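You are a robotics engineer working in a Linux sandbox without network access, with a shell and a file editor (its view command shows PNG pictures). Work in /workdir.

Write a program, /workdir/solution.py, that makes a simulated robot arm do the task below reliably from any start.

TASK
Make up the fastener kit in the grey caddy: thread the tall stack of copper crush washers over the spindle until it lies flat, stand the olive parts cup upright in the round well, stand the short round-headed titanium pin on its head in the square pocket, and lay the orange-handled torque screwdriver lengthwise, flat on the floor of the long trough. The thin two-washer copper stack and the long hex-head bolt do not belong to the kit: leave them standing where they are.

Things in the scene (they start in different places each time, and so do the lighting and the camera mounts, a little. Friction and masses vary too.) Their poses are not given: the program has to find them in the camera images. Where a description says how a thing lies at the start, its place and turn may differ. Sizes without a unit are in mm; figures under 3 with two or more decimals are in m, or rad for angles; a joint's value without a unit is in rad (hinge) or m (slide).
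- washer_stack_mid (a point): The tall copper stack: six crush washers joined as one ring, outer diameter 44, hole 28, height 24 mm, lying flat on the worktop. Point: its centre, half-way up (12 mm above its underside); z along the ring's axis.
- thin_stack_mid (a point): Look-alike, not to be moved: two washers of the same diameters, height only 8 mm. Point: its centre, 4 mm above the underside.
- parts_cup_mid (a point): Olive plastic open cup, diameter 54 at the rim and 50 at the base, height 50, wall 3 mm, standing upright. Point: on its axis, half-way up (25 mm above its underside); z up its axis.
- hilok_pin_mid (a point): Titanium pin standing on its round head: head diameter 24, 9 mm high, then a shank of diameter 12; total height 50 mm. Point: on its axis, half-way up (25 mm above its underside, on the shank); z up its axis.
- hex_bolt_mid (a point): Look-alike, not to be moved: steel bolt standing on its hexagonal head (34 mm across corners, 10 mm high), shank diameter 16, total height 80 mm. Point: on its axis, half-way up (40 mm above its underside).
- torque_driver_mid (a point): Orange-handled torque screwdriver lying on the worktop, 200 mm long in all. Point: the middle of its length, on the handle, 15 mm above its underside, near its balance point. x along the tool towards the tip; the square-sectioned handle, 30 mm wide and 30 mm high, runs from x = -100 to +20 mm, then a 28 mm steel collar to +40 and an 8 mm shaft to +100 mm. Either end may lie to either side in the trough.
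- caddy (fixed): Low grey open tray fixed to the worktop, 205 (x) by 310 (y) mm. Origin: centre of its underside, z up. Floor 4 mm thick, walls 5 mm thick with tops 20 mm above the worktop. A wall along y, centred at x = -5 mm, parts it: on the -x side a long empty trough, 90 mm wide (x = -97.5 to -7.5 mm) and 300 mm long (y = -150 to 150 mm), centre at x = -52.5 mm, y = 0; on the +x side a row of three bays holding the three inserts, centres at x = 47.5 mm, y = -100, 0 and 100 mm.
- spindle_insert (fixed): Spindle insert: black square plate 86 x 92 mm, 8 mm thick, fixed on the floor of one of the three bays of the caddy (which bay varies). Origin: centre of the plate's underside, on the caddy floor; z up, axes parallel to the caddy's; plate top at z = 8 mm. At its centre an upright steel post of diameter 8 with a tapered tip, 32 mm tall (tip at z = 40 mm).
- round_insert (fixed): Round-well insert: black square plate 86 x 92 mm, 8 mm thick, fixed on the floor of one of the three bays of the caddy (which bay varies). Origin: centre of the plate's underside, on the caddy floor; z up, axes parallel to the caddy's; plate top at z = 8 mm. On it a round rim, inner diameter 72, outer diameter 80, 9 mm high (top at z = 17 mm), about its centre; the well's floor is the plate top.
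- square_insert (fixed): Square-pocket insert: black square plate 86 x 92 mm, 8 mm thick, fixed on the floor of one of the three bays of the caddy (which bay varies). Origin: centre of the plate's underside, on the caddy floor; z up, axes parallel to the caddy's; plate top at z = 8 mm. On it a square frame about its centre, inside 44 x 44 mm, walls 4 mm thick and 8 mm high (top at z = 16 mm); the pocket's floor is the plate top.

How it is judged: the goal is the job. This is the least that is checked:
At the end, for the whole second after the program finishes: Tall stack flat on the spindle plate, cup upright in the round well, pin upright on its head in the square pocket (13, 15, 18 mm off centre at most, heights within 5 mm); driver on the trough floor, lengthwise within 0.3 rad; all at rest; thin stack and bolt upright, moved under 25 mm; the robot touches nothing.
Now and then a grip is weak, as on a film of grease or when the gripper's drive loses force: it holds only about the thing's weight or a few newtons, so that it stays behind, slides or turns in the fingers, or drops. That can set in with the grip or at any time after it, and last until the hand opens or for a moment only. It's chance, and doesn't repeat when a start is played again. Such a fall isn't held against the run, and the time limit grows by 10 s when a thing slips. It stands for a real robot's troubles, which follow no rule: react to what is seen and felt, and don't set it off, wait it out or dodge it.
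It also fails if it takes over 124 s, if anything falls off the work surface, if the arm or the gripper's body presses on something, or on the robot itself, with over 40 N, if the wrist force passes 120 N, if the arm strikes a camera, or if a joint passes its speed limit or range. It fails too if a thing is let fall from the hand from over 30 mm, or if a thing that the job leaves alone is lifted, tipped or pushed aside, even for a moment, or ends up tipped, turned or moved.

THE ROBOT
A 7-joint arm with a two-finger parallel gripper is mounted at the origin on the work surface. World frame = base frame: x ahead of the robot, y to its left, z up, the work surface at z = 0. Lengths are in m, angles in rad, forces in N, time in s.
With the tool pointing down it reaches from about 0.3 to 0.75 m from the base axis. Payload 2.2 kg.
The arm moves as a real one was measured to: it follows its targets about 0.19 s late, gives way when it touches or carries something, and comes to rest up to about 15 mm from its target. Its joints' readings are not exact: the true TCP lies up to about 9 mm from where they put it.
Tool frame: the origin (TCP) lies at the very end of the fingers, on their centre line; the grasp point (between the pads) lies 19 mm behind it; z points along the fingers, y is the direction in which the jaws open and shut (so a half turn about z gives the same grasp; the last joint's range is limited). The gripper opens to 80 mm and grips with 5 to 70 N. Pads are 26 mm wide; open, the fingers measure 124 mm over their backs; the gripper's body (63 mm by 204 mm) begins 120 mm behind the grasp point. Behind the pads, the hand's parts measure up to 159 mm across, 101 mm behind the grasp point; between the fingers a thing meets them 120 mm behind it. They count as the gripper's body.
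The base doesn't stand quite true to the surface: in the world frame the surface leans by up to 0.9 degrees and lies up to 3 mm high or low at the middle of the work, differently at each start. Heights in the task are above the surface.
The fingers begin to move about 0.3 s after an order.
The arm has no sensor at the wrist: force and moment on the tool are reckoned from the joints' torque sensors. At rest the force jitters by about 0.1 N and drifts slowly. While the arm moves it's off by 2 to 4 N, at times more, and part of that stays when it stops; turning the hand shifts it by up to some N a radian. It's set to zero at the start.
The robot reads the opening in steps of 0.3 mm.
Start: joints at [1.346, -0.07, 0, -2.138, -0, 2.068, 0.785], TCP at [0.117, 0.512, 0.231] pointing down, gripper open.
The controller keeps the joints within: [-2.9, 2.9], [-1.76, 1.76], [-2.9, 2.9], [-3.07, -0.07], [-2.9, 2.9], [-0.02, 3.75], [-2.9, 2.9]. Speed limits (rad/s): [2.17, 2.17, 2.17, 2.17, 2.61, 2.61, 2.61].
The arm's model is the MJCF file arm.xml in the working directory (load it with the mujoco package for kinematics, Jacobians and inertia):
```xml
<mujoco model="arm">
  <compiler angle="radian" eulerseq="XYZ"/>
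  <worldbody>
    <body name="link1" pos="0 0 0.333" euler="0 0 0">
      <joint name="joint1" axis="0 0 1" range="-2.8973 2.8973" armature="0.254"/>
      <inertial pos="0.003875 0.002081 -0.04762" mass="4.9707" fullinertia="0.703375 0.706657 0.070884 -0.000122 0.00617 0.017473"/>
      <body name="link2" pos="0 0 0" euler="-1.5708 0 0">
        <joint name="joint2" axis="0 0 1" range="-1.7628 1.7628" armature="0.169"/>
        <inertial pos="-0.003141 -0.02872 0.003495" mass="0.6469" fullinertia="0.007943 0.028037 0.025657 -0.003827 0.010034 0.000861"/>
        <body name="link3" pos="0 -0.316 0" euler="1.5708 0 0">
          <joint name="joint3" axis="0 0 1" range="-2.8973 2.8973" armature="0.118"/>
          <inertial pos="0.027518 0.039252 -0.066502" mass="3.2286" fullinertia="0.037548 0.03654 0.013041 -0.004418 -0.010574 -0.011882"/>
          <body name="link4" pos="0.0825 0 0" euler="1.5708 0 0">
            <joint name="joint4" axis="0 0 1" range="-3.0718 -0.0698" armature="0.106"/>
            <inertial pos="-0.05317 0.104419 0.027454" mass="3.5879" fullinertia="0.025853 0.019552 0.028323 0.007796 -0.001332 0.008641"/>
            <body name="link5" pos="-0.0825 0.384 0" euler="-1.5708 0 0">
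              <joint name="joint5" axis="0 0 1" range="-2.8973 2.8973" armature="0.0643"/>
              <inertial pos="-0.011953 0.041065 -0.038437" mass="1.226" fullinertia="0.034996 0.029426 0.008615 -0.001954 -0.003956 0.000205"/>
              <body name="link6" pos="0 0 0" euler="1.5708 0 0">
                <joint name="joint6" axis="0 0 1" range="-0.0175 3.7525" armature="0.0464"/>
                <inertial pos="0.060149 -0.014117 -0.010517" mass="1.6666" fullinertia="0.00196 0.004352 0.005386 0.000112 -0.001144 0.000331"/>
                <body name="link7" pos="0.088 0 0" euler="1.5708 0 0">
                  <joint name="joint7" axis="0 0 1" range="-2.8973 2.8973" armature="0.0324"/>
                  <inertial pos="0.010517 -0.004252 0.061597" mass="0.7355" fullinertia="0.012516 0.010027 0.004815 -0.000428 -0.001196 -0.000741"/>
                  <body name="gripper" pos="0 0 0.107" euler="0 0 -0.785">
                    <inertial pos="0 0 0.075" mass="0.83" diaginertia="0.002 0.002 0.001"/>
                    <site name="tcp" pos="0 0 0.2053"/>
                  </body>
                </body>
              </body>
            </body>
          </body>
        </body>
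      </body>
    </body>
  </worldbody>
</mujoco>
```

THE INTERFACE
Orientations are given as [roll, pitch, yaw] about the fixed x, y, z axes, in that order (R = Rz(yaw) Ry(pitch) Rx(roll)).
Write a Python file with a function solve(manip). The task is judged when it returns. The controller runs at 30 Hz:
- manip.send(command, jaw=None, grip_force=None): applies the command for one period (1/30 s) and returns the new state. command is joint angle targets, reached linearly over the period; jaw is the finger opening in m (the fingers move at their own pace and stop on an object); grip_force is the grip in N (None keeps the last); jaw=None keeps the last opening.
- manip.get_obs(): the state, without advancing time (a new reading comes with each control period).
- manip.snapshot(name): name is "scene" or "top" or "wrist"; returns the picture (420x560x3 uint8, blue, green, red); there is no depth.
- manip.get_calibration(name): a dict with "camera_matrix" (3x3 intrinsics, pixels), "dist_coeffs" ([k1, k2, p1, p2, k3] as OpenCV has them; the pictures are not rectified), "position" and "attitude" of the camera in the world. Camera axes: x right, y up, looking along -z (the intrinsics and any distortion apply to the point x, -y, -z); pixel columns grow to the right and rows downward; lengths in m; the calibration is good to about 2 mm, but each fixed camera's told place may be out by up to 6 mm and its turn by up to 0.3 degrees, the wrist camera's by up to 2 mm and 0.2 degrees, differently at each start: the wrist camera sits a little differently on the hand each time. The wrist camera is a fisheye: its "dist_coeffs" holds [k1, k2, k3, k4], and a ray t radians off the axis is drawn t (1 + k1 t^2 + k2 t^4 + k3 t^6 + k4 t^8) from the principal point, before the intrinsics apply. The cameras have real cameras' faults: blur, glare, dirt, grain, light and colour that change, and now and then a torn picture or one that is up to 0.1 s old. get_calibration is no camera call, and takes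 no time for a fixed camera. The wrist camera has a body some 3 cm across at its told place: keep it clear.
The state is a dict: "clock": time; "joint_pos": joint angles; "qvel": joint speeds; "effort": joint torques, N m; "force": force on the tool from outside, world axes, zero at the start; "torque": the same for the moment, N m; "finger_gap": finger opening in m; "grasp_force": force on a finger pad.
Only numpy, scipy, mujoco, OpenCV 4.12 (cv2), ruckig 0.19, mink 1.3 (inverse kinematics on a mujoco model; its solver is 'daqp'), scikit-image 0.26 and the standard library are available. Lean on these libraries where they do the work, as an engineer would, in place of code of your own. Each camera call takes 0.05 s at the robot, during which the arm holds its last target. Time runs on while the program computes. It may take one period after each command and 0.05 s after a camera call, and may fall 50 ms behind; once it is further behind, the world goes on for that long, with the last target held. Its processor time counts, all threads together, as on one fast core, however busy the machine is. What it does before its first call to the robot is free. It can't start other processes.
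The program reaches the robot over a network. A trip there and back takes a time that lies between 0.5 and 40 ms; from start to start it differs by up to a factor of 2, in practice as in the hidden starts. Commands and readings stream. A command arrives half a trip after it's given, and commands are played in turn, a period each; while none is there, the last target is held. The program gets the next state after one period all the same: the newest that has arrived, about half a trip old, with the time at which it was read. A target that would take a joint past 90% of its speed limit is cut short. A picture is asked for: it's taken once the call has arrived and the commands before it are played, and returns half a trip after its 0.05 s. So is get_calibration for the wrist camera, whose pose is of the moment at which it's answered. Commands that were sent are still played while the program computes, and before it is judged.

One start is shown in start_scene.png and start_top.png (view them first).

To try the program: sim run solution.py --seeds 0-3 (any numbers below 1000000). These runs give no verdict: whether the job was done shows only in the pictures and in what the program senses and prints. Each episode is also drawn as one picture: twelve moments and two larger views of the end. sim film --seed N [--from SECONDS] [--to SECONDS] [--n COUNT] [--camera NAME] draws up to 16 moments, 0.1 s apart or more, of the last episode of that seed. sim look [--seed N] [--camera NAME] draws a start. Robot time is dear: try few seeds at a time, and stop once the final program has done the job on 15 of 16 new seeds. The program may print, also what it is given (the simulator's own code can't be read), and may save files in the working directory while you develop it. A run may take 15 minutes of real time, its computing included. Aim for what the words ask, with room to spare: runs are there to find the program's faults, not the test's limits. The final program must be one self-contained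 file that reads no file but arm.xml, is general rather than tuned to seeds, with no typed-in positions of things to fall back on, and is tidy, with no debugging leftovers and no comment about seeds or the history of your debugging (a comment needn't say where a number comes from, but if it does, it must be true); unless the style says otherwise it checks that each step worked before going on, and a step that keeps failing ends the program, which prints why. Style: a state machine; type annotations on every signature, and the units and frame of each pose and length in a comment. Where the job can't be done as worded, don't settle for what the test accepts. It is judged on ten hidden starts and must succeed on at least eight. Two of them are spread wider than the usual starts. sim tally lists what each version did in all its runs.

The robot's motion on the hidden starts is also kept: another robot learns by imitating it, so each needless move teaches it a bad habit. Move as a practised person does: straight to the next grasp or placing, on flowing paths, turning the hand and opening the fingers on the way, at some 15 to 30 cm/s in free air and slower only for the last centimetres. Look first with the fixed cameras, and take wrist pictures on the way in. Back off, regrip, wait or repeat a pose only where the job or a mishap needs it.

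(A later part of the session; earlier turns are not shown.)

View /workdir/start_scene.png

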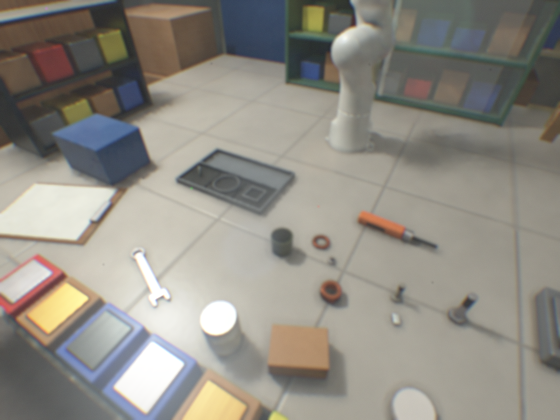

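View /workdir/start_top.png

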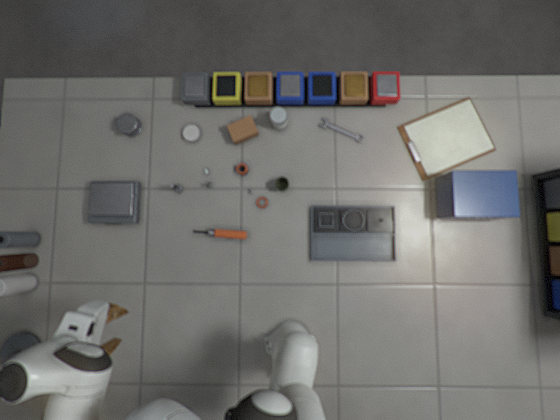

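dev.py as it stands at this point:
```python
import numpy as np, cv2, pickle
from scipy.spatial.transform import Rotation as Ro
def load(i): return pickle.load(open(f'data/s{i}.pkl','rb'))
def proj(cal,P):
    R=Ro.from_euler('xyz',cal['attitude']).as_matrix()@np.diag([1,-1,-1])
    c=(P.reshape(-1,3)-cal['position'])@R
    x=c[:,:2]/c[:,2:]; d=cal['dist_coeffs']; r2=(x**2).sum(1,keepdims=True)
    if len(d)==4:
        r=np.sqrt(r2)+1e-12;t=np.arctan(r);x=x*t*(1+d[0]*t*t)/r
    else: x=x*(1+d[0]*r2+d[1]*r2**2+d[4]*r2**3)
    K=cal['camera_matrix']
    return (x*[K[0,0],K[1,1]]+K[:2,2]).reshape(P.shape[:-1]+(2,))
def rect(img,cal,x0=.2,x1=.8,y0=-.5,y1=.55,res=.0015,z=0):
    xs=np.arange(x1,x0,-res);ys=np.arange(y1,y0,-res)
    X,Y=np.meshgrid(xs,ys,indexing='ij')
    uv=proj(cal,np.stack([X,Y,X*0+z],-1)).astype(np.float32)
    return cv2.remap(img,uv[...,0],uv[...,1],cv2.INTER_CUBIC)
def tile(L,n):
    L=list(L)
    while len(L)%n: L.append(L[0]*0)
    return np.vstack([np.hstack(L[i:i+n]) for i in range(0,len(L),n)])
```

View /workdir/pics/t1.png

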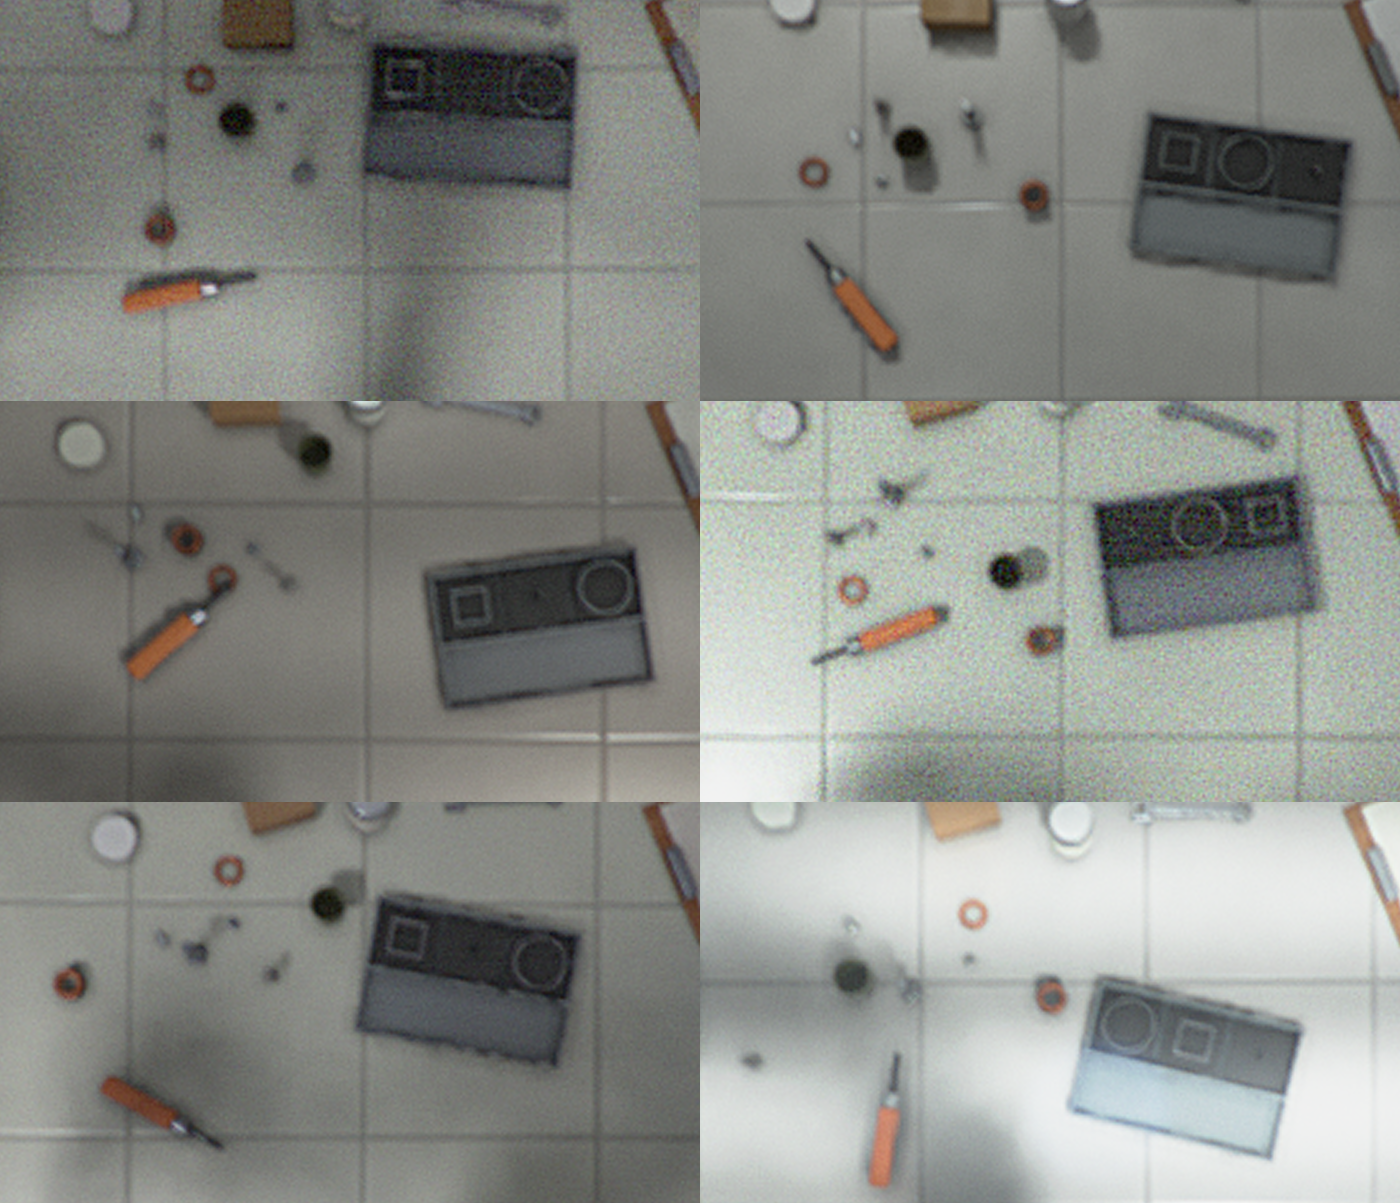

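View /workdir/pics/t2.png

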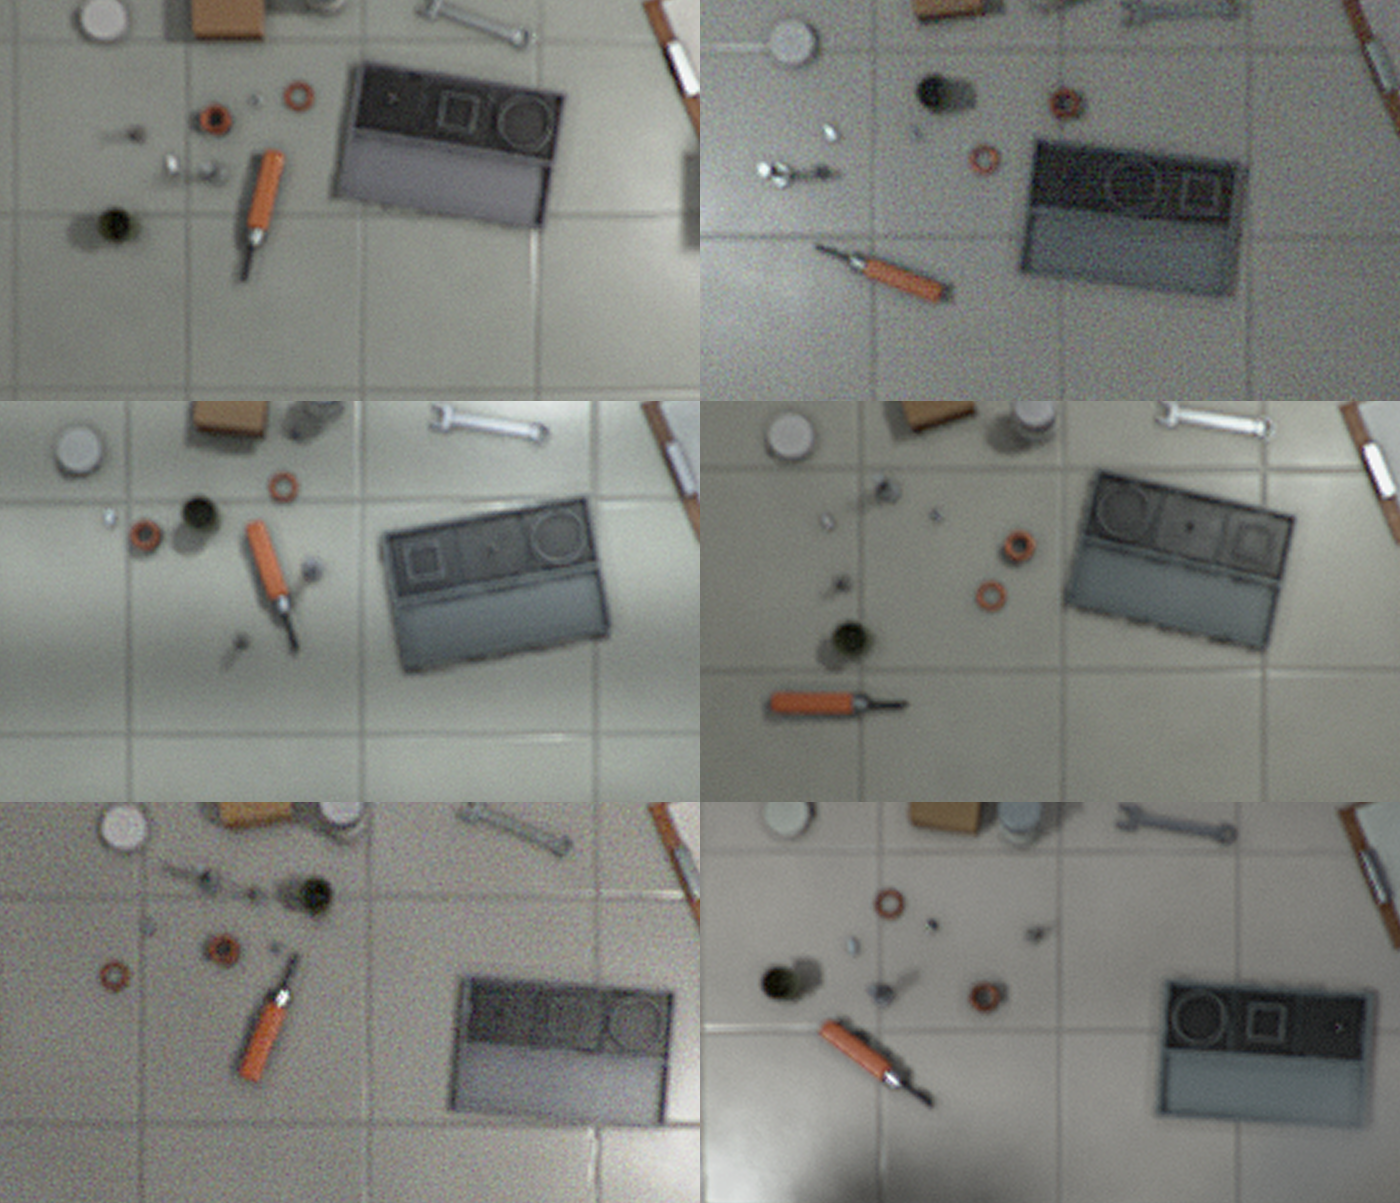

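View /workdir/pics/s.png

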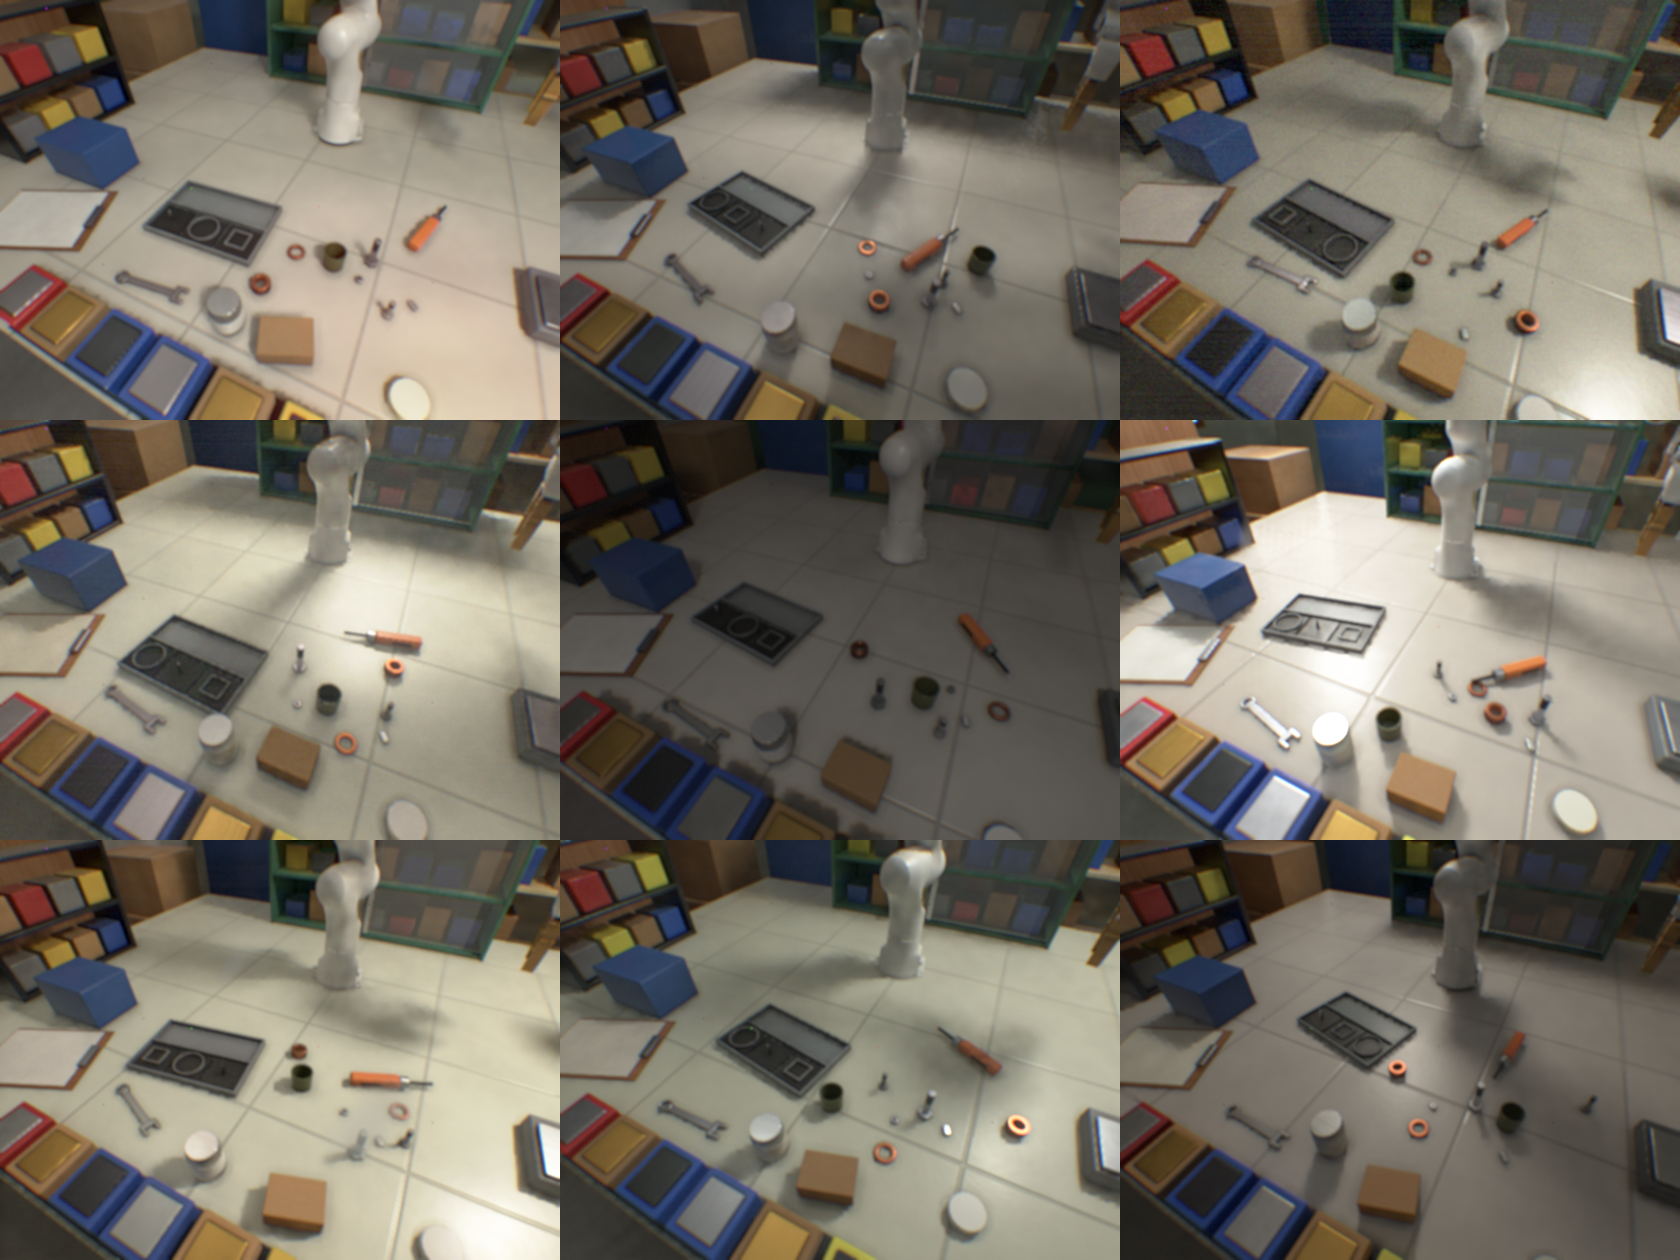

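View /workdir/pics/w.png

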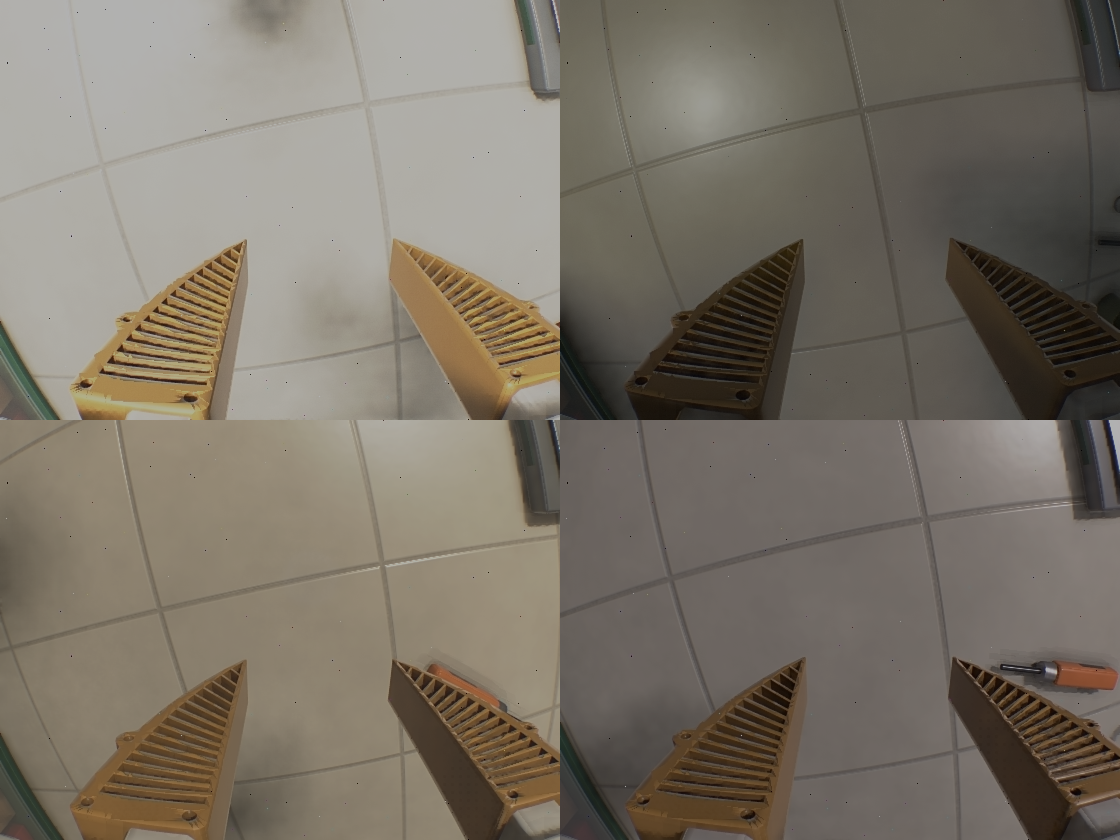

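```bash
cd /workdir; cat > exp1.py <<'E'
import numpy as np, cv2, pickle, mujoco, mink, time
from scipy.spatial.transform import Rotation as Ro
m=mujoco.MjModel.from_xml_path('arm.xml'); cfg=mink.Configuration(m)
ft=mink.FrameTask('tcp','site',1.0,0.5); pt=mink.PostureTask(m,np.array([0,0,.02,0,0,0,0])+1e-4)
def solve(manip):
    o=manip.get_obs(); cfg.update(o['joint_pos']); pt.set_target(o['joint_pos'])
    L=[];P=[]
    cur=np.r_[cfg.get_transform_frame_to_world('tcp','site').translation(),1.346]
    def send(p,jaw=None):
        R=Ro.from_euler('xyz',[np.pi,0,p[3]]).as_matrix()
        ft.set_target(mink.SE3.from_rotation_and_translation(mink.SO3.from_matrix(R),p[:3]))
        for _ in range(2): cfg.integrate_inplace(mink.solve_ik(cfg,[ft,pt],1.,'daqp',1e-6),1.)
        o=manip.send(cfg.q.copy(),jaw=jaw); L.append((cfg.q.copy(),p.copy(),jaw,o)); return o
    def snap(cal=False):
        a=manip.get_obs(); im=manip.snapshot('wrist'); b=manip.get_obs()
        c=manip.get_calibration('wrist') if cal else None
        P.append((im,a,b,c,manip.get_obs()))
    def go(g,v=.2,snaps=(),wait=20,jaw=None):
        nonlocal cur
        g=np.array(g,float); n=int(30*max(np.linalg.norm(g[:3]-cur[:3])/v,abs(g[3]-cur[3])/1.,.7))
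        for i in range(1,n+1):
            s=i/n; s=s**3*(10-15*s+6*s*s); send(cur+(g-cur)*s,jaw)
            if i in [int(n*k) for k in snaps]: snap()
        cur=g
        for i in range(wait): send(cur)
        if wait: snap(True)
    snap(True)
    t=time.process_time()
    go([.33,.35,.11,.8],snaps=(.5,))
    go([.587,.427,.11,.5],snaps=(.5,))
    go([.587,.427,.065,.5])
    go([.587,.427,.12,.5],wait=0)
    go([.545,.112,.12,.2],snaps=(.5,))
    go([.545,.112,.06,.2],jaw=.04)
    go([.635,.04,.09,.2],jaw=.07)
    go([.635,.04,.035,.2])
    go([.635,.04,.12,.2],wait=0)
    go([.49,-.21,.12,-.2],snaps=(.5,.75),jaw=.044)
    go([.49,-.21,.07,-.2],jaw=0.)
    go([.40,.1,.07,0],jaw=0.08)
    go([.40,.1,.025,0])
    for i in range(70):
        cur[2]-=.0007; o=send(cur)
        if i==8: f0=o['force'][2]
        if i>8 and o['force'][2]-f0>10: break
    for i in range(10): send(cur)
    snap(True)
    go([.40,.1,.1,0])
    print((time.process_time()-t)/len(L))
    pickle.dump((L,P),open('data/exp1.pkl','wb'))
E
time sim run exp1.py --seeds 2; python -c "import matplotlib" ; python -c "
from dev import *
L,P=pickle.load(open('data/exp1.pkl','rb'))
print(len(P))
for p in P: print(p[1]['clock'],p[2]['clock'],p[4]['clock'])
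cv2.imwrite('pics/w.png',tile([p[0] for p in P[1:10]],3));cv2.imwrite('pics/w2.png',tile([p[0] for p in P[10:19]],3))"
```

View /workdir/pics/w.png

View /workdir/pics/w2.png

```text
seed 2: ran (26.4 s)
  peaks (forces smoothed over 0.04 s; joint_speed as a share of its limit): {'wrist_N': 11.68, 'joint_speed': 0.58}
  printed:
    0.002399091517580872
seed 2 drawn, picture: /workdir/pics/film_19_2.png
1 run
19
0.0 0.0583 0.075
0.775 0.8333 0.8333
2.2333 2.3 2.3083
2.975 3.0417 3.0417
4.375 4.4417 4.45
5.8167 5.8833 5.8917
7.3583 7.425 7.425
8.8917 8.9583 8.975
10.3417 10.4083 10.425
11.7917 11.8583 11.8667
13.2333 13.3 13.3083
14.7083 14.775 14.775
15.1417 15.2083 15.2083
16.2417 16.3083 16.3167
17.6833 17.7417 17.7583
20.025 20.0833 20.1
21.4667 21.5333 21.55
23.5833 23.65 23.6583
25.025 25.0917 25.1

real	0m54.435s
user	0m0.031s
sys	0m0.021s
Traceback (most recent call last):
  File "<string>", line 1, in <module>
    import matplotlib
ModuleNotFoundError: No module named 'matplotlib'
```

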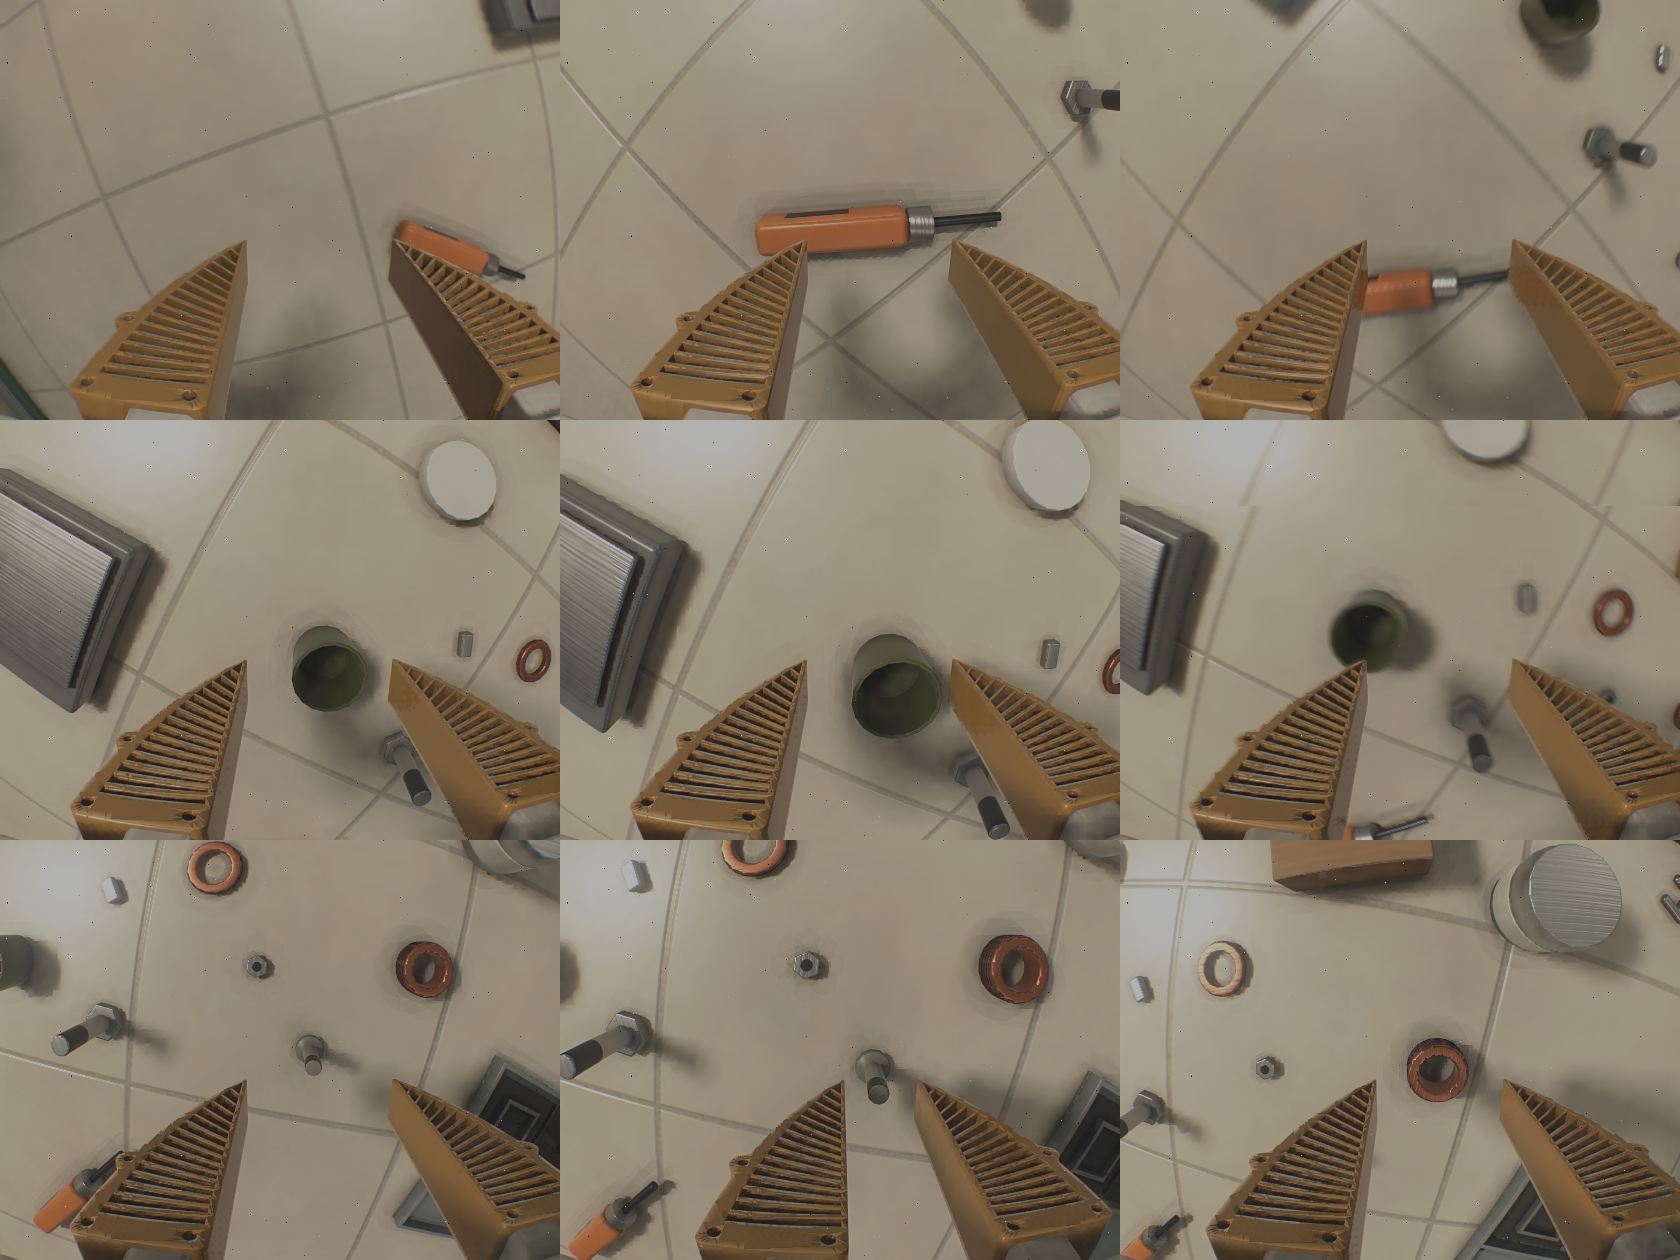

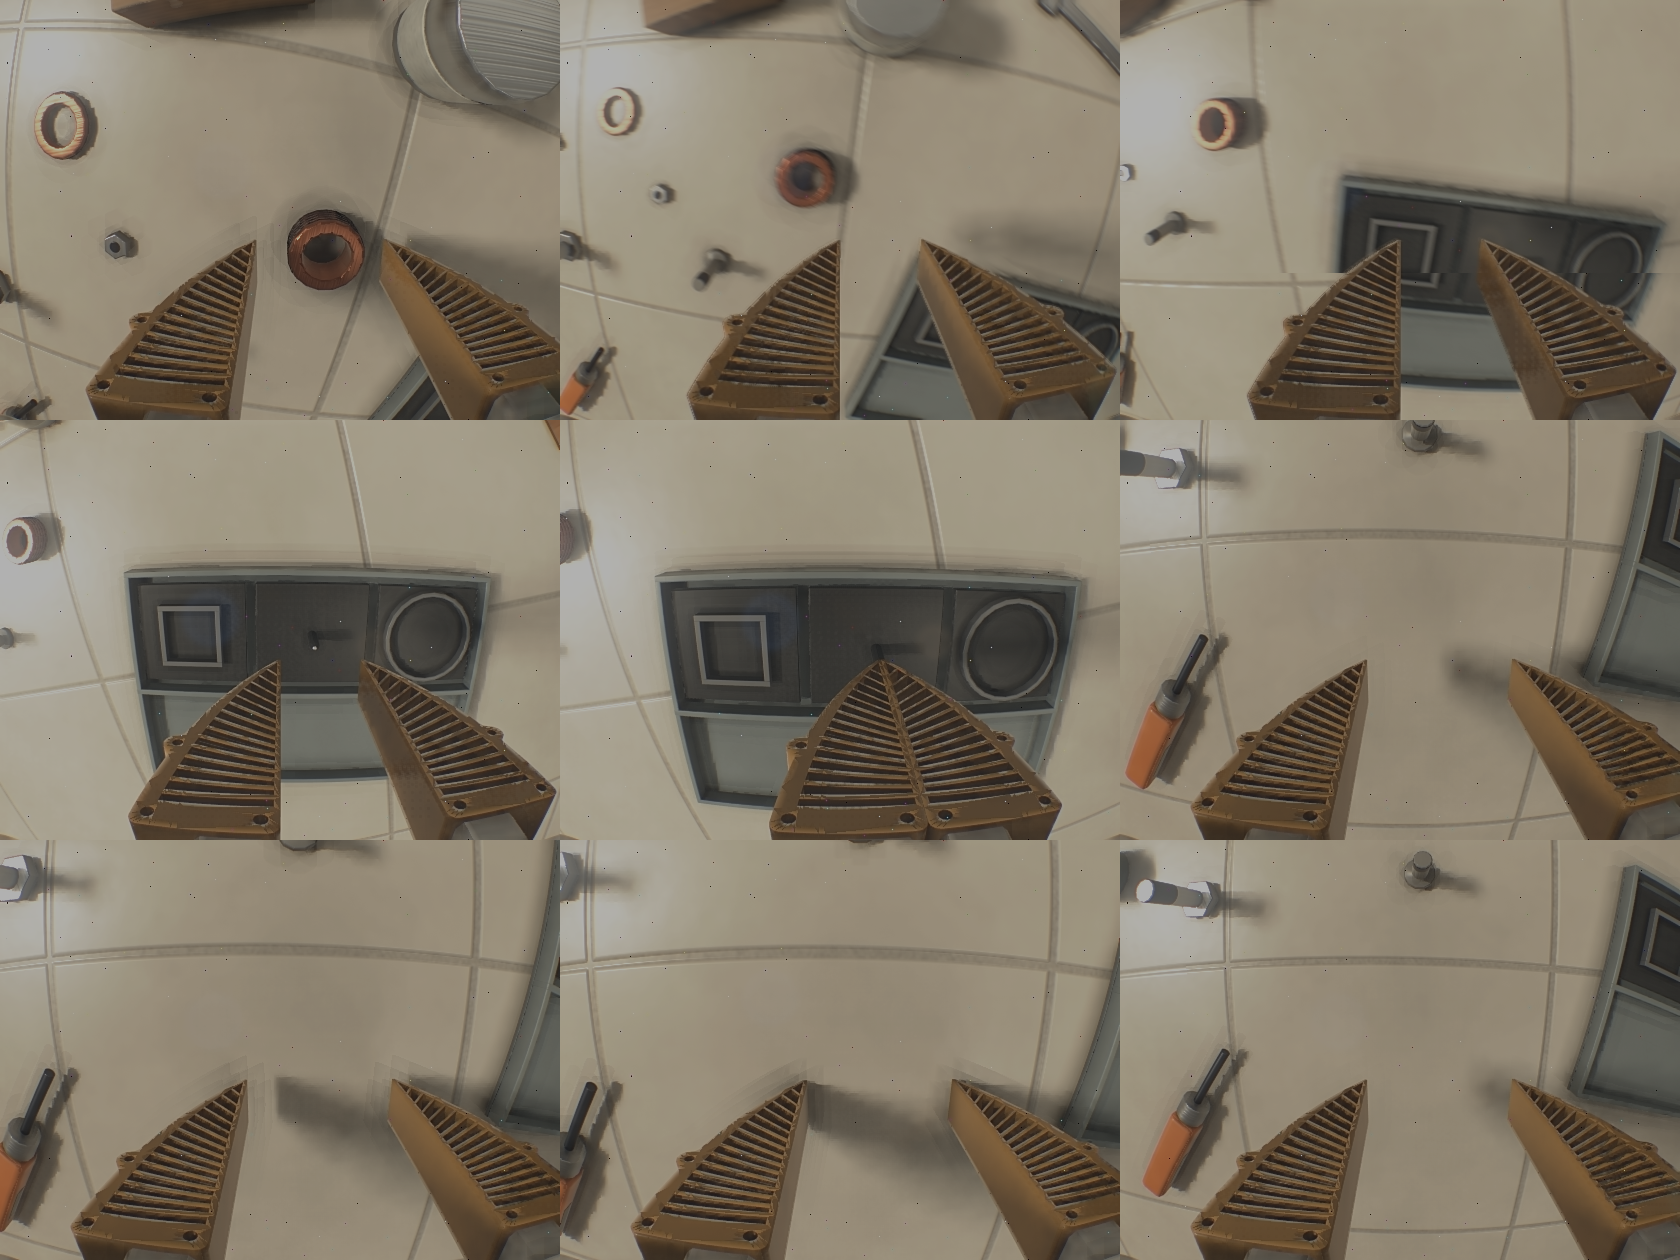

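```bash
cd /workdir; cat >> dev.py <<'E'
import mujoco
_m=mujoco.MjModel.from_xml_path('arm.xml');_d=mujoco.MjData(_m)
def fk(q):
    _d.qpos[:]=q; mujoco.mj_kinematics(_m,_d); return _d.site_xpos[0].copy(),_d.site_xmat[0].reshape(3,3).copy()
def plot(t,panels,fn,W=1600,H=200):
    out=[];cols=[(0,0,255),(0,150,0),(255,0,0),(0,0,0),(255,0,255),(0,160,255),(180,180,0)]
    for name,Y in panels:
        Y=np.asarray(Y,float).reshape(len(t),-1); im=np.full((H,W,3),255,np.uint8); lo,hi=Y.min(),Y.max()+1e-9
        X=(t-t[0])/(t[-1]-t[0])*(W-1)
        for s in range(int(t[0])+1,int(t[-1])+1):
            x=int((s-t[0])/(t[-1]-t[0])*(W-1)); cv2.line(im,(x,0),(x,H),(225,)*3); cv2.putText(im,str(s),(x,H-3),0,.35,(90,)*3)
        y0=int(H-5-(0-lo)/(hi-lo)*(H-10)); cv2.line(im,(0,y0),(W,y0),(180,)*3)
        for k in range(Y.shape[1]): cv2.polylines(im,[np.c_[X,H-5-(Y[:,k]-lo)/(hi-lo)*(H-10)].astype(np.int32)],False,cols[k%7],1,cv2.LINE_AA)
        cv2.putText(im,f'{name} [{lo:.4g},{hi:.4g}]',(3,14),0,.5,(0,0,0)); im[-1]=0; out.append(im)
    cv2.imwrite(fn,np.vstack(out))
E
python -c "
from dev import *
np.set_printoptions(precision=4,suppress=True,linewidth=150)
L,P=pickle.load(open('data/exp1.pkl','rb'))
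t=np.array([l[3]['clock'] for l in L]);qc=np.array([l[0] for l in L]);q=np.array([l[3]['joint_pos'] for l in L]);v=np.array([l[3]['qvel'] for l in L])
pc=np.array([l[1][:3] for l in L]);p=np.array([fk(x)[0] for x in q])
plot(t,[('p',np.c_[pc,p]),('err',np.clip(pc-p,-.02,.02)),('qerr',np.clip(qc-q,-.05,.05)),('qv',np.clip(v,-.3,.3)),('F',[l[3]['force'] for l in L]),('gap',[l[3]['finger_gap'] for l in L]),('gf',[l[3]['grasp_force'] for l in L])],'pics/p.png')
for im,a,b,c,e in P:
  if c:
    x,R=fk(e['joint_pos']); Rc=Ro.from_euler('xyz',c['attitude']).as_matrix()@np.diag([1,-1,-1]); print(x,R.T@(c['position']-x),Ro.from_matrix(R.T@Rc).as_euler('xyz'),R[:,2])
a=np.gradient(v,t,axis=0)
for j in range(7):
  k=(abs(v[:,j])>.02)&(t<21)
  if k.sum()<5: continue
  A=np.c_[v[k,j],np.sign(v[k,j]),a[k,j],np.ones(k.sum())];s=np.linalg.lstsq(A,(qc-q)[k,j],rcond=None)[0];print(j,k.sum(),s,np.std(A@s-(qc-q)[k,j]))
for i in range(len(t)):
  if 22.3<t[i]<23.6: print(t[i],pc[i],p[i],L[i][3]['force'])
"
```

View /workdir/pics/p.png

```text
[0.1169 0.5113 0.2304] [ 0.0788 -0.0221 -0.186 ] [-0.2685  0.0006  1.5709] [-0.0003 -0.0013 -1.    ]
[0.3288 0.345  0.109 ] [ 0.0788 -0.0221 -0.186 ] [-0.2685  0.0006  1.5709] [-0.0129 -0.0132 -0.9998]
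[0.5875 0.4235 0.1074] [ 0.0788 -0.0221 -0.186 ] [-0.2685  0.0006  1.5709] [ 0.0114  0.0014 -0.9999]
[0.5837 0.4207 0.0614] [ 0.0788 -0.0221 -0.186 ] [-0.2685  0.0006  1.5709] [-0.0118 -0.016  -0.9998]
[0.5457 0.1106 0.1152] [ 0.0788 -0.0221 -0.186 ] [-0.2685  0.0006  1.5709] [-0.0214 -0.0057 -0.9998]
[0.5407 0.1094 0.0563] [ 0.0788 -0.0221 -0.186 ] [-0.2685  0.0006  1.5709] [-0.0184 -0.0057 -0.9998]
[0.6339 0.038  0.0872] [ 0.0788 -0.0221 -0.186 ] [-0.2685  0.0006  1.5709] [ 0.0127 -0.0001 -0.9999]
[0.6288 0.0377 0.0316] [ 0.0788 -0.0221 -0.186 ] [-0.2685  0.0006  1.5709] [-0.0176 -0.0021 -0.9998]
[ 0.4905 -0.2104  0.1151] [ 0.0788 -0.0221 -0.186 ] [-0.2685  0.0006  1.5709] [-0.0208  0.0079 -0.9998]
[ 0.4859 -0.2086  0.0674] [ 0.0788 -0.0221 -0.186 ] [-0.2685  0.0006  1.5709] [-0.0175  0.0058 -0.9998]
[0.3991 0.0994 0.066 ] [ 0.0788 -0.0221 -0.186 ] [-0.2685  0.0006  1.5709] [-0.0239 -0.0072 -0.9997]
[0.3943 0.0985 0.0232] [ 0.0788 -0.0221 -0.186 ] [-0.2685  0.0006  1.5709] [-0.0183 -0.0045 -0.9998]
[0.3952 0.099  0.0017] [ 0.0788 -0.0221 -0.186 ] [-0.2685  0.0006  1.5709] [-0.0143 -0.0027 -0.9999]
[0.4027 0.0999 0.0986] [ 0.0788 -0.0221 -0.186 ] [-0.2685  0.0006  1.5709] [ 0.0072 -0.0005 -1.    ]
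0 208 [0.1664 0.0172 0.018  0.0035] 0.006095748260209741
1 317 [ 0.2522  0.0115  0.0269 -0.0107] 0.01489621493813356
2 34 [ 0.0878 -0.0054  0.0138  0.0018] 0.0046312898977232475
3 304 [ 0.2618  0.0124  0.0223 -0.0022] 0.017793348157232266
5 303 [ 0.1939  0.0272  0.016  -0.003 ] 0.008881234074729164
6 139 [0.1668 0.0141 0.0155 0.0025] 0.0069764852553955035
22.3167 [0.4    0.1    0.0089] [0.3952 0.0989 0.0145] [-1.6885 -1.1341  1.281 ]
22.35 [0.4    0.1    0.0082] [0.3952 0.0989 0.0137] [-1.6016 -1.1976  1.3959]
22.3833 [0.4    0.1    0.0075] [0.3952 0.0989 0.013 ] [-0.9119 -1.4164  1.6288]
22.4167 [0.4    0.1    0.0068] [0.3952 0.0989 0.0123] [-1.4376 -1.9363  1.3175]
22.45 [0.4    0.1    0.0061] [0.3951 0.0989 0.0116] [-1.7818 -2.1888  1.4488]
22.4833 [0.4    0.1    0.0054] [0.3951 0.0989 0.0108] [-1.946  -2.5922  1.2039]
22.5167 [0.4    0.1    0.0047] [0.3951 0.0989 0.0101] [-1.9529 -2.4207  0.8774]
22.55 [0.4   0.1   0.004] [0.3951 0.0989 0.0094] [-1.7226 -2.7645  0.82  ]
22.5833 [0.4    0.1    0.0033] [0.3951 0.0989 0.0088] [-2.0575 -3.0916  0.786 ]
22.6167 [0.4    0.1    0.0026] [0.395  0.0989 0.0081] [-2.1453 -2.9855  0.6425]
22.65 [0.4    0.1    0.0019] [0.395  0.0989 0.0074] [-2.4369 -2.7071  0.925 ]
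22.6833 [0.4    0.1    0.0012] [0.395  0.0989 0.0067] [-2.2673 -2.5415  1.1144]
22.7167 [0.4    0.1    0.0005] [0.395  0.0989 0.006 ] [-1.8671 -2.654   1.2371]
22.75 [ 0.4     0.1    -0.0002] [0.395  0.0989 0.0053] [-2.009  -2.9928  1.6819]
22.7833 [ 0.4     0.1    -0.0009] [0.3949 0.0989 0.0046] [-2.4982 -2.6298  1.6118]
22.8167 [ 0.4     0.1    -0.0016] [0.3949 0.0989 0.0039] [-2.1261 -2.3136  1.8967]
22.85 [ 0.4     0.1    -0.0023] [0.3949 0.0989 0.0033] [-2.1949 -2.3448  1.2551]
22.8833 [ 0.4    0.1   -0.003] [0.3948 0.0989 0.0026] [-1.9548 -2.4289  1.8971]
22.9167 [ 0.4     0.1    -0.0037] [0.3949 0.0989 0.002 ] [-3.2148 -2.2139  6.9344]
22.95 [ 0.4     0.1    -0.0044] [0.395  0.0989 0.0018] [-4.3503 -2.5675  9.9741]
22.9833 [ 0.4     0.1    -0.0051] [0.3951 0.0989 0.0018] [-4.6439 -2.5493  9.6933]
23.0167 [ 0.4     0.1    -0.0058] [0.395  0.0989 0.0018] [-4.6402 -2.6103  9.8036]
23.05 [ 0.4     0.1    -0.0065] [0.3951 0.0989 0.0018] [-5.0106 -2.7421  9.8244]
23.0833 [ 0.4     0.1    -0.0072] [0.3951 0.0989 0.0018] [-4.8484 -2.786   9.6406]
23.1167 [ 0.4     0.1    -0.0079] [0.3951 0.099  0.0018] [-5.1711 -2.936   9.699 ]
23.15 [ 0.4     0.1    -0.0086] [0.3951 0.099  0.0018] [-5.2571 -3.0059  9.7752]
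23.1833 [ 0.4     0.1    -0.0093] [0.3951 0.099  0.0018] [-5.2166 -2.8208  9.7793]
23.2167 [ 0.4   0.1  -0.01] [0.3951 0.099  0.0018] [-5.4036 -2.7569 10.0384]
23.25 [ 0.4     0.1    -0.0107] [0.3951 0.099  0.0018] [-5.5988 -2.837  10.8272]
23.2833 [ 0.4     0.1    -0.0107] [0.3951 0.099  0.0017] [-6.2029 -3.0222 11.9863]
23.3167 [ 0.4     0.1    -0.0107] [0.3951 0.099  0.0017] [-6.361  -3.0384 12.5261]
23.35 [ 0.4     0.1    -0.0107] [0.3952 0.099  0.0017] [-6.573  -3.0411 12.8558]
23.3833 [ 0.4     0.1    -0.0107] [0.3952 0.099  0.0017] [-6.5888 -3.0244 12.8406]
23.4167 [ 0.4     0.1    -0.0107] [0.3952 0.099  0.0017] [-6.6841 -2.9726 12.7469]
23.45 [ 0.4     0.1    -0.0107] [0.3952 0.099  0.0017] [-6.663  -3.0803 12.9034]
23.4833 [ 0.4     0.1    -0.0107] [0.3952 0.099  0.0017] [-6.6821 -3.1112 12.9629]
23.5167 [ 0.4     0.1    -0.0107] [0.3952 0.099  0.0017] [-6.6481 -3.0796 12.958 ]
23.55 [ 0.4     0.1    -0.0107] [0.3952 0.099  0.0017] [-6.7281 -3.0716 12.8511]
23.5833 [ 0.4     0.1    -0.0107] [0.3952 0.099  0.0017] [-6.5876 -3.2451 12.9198]
```

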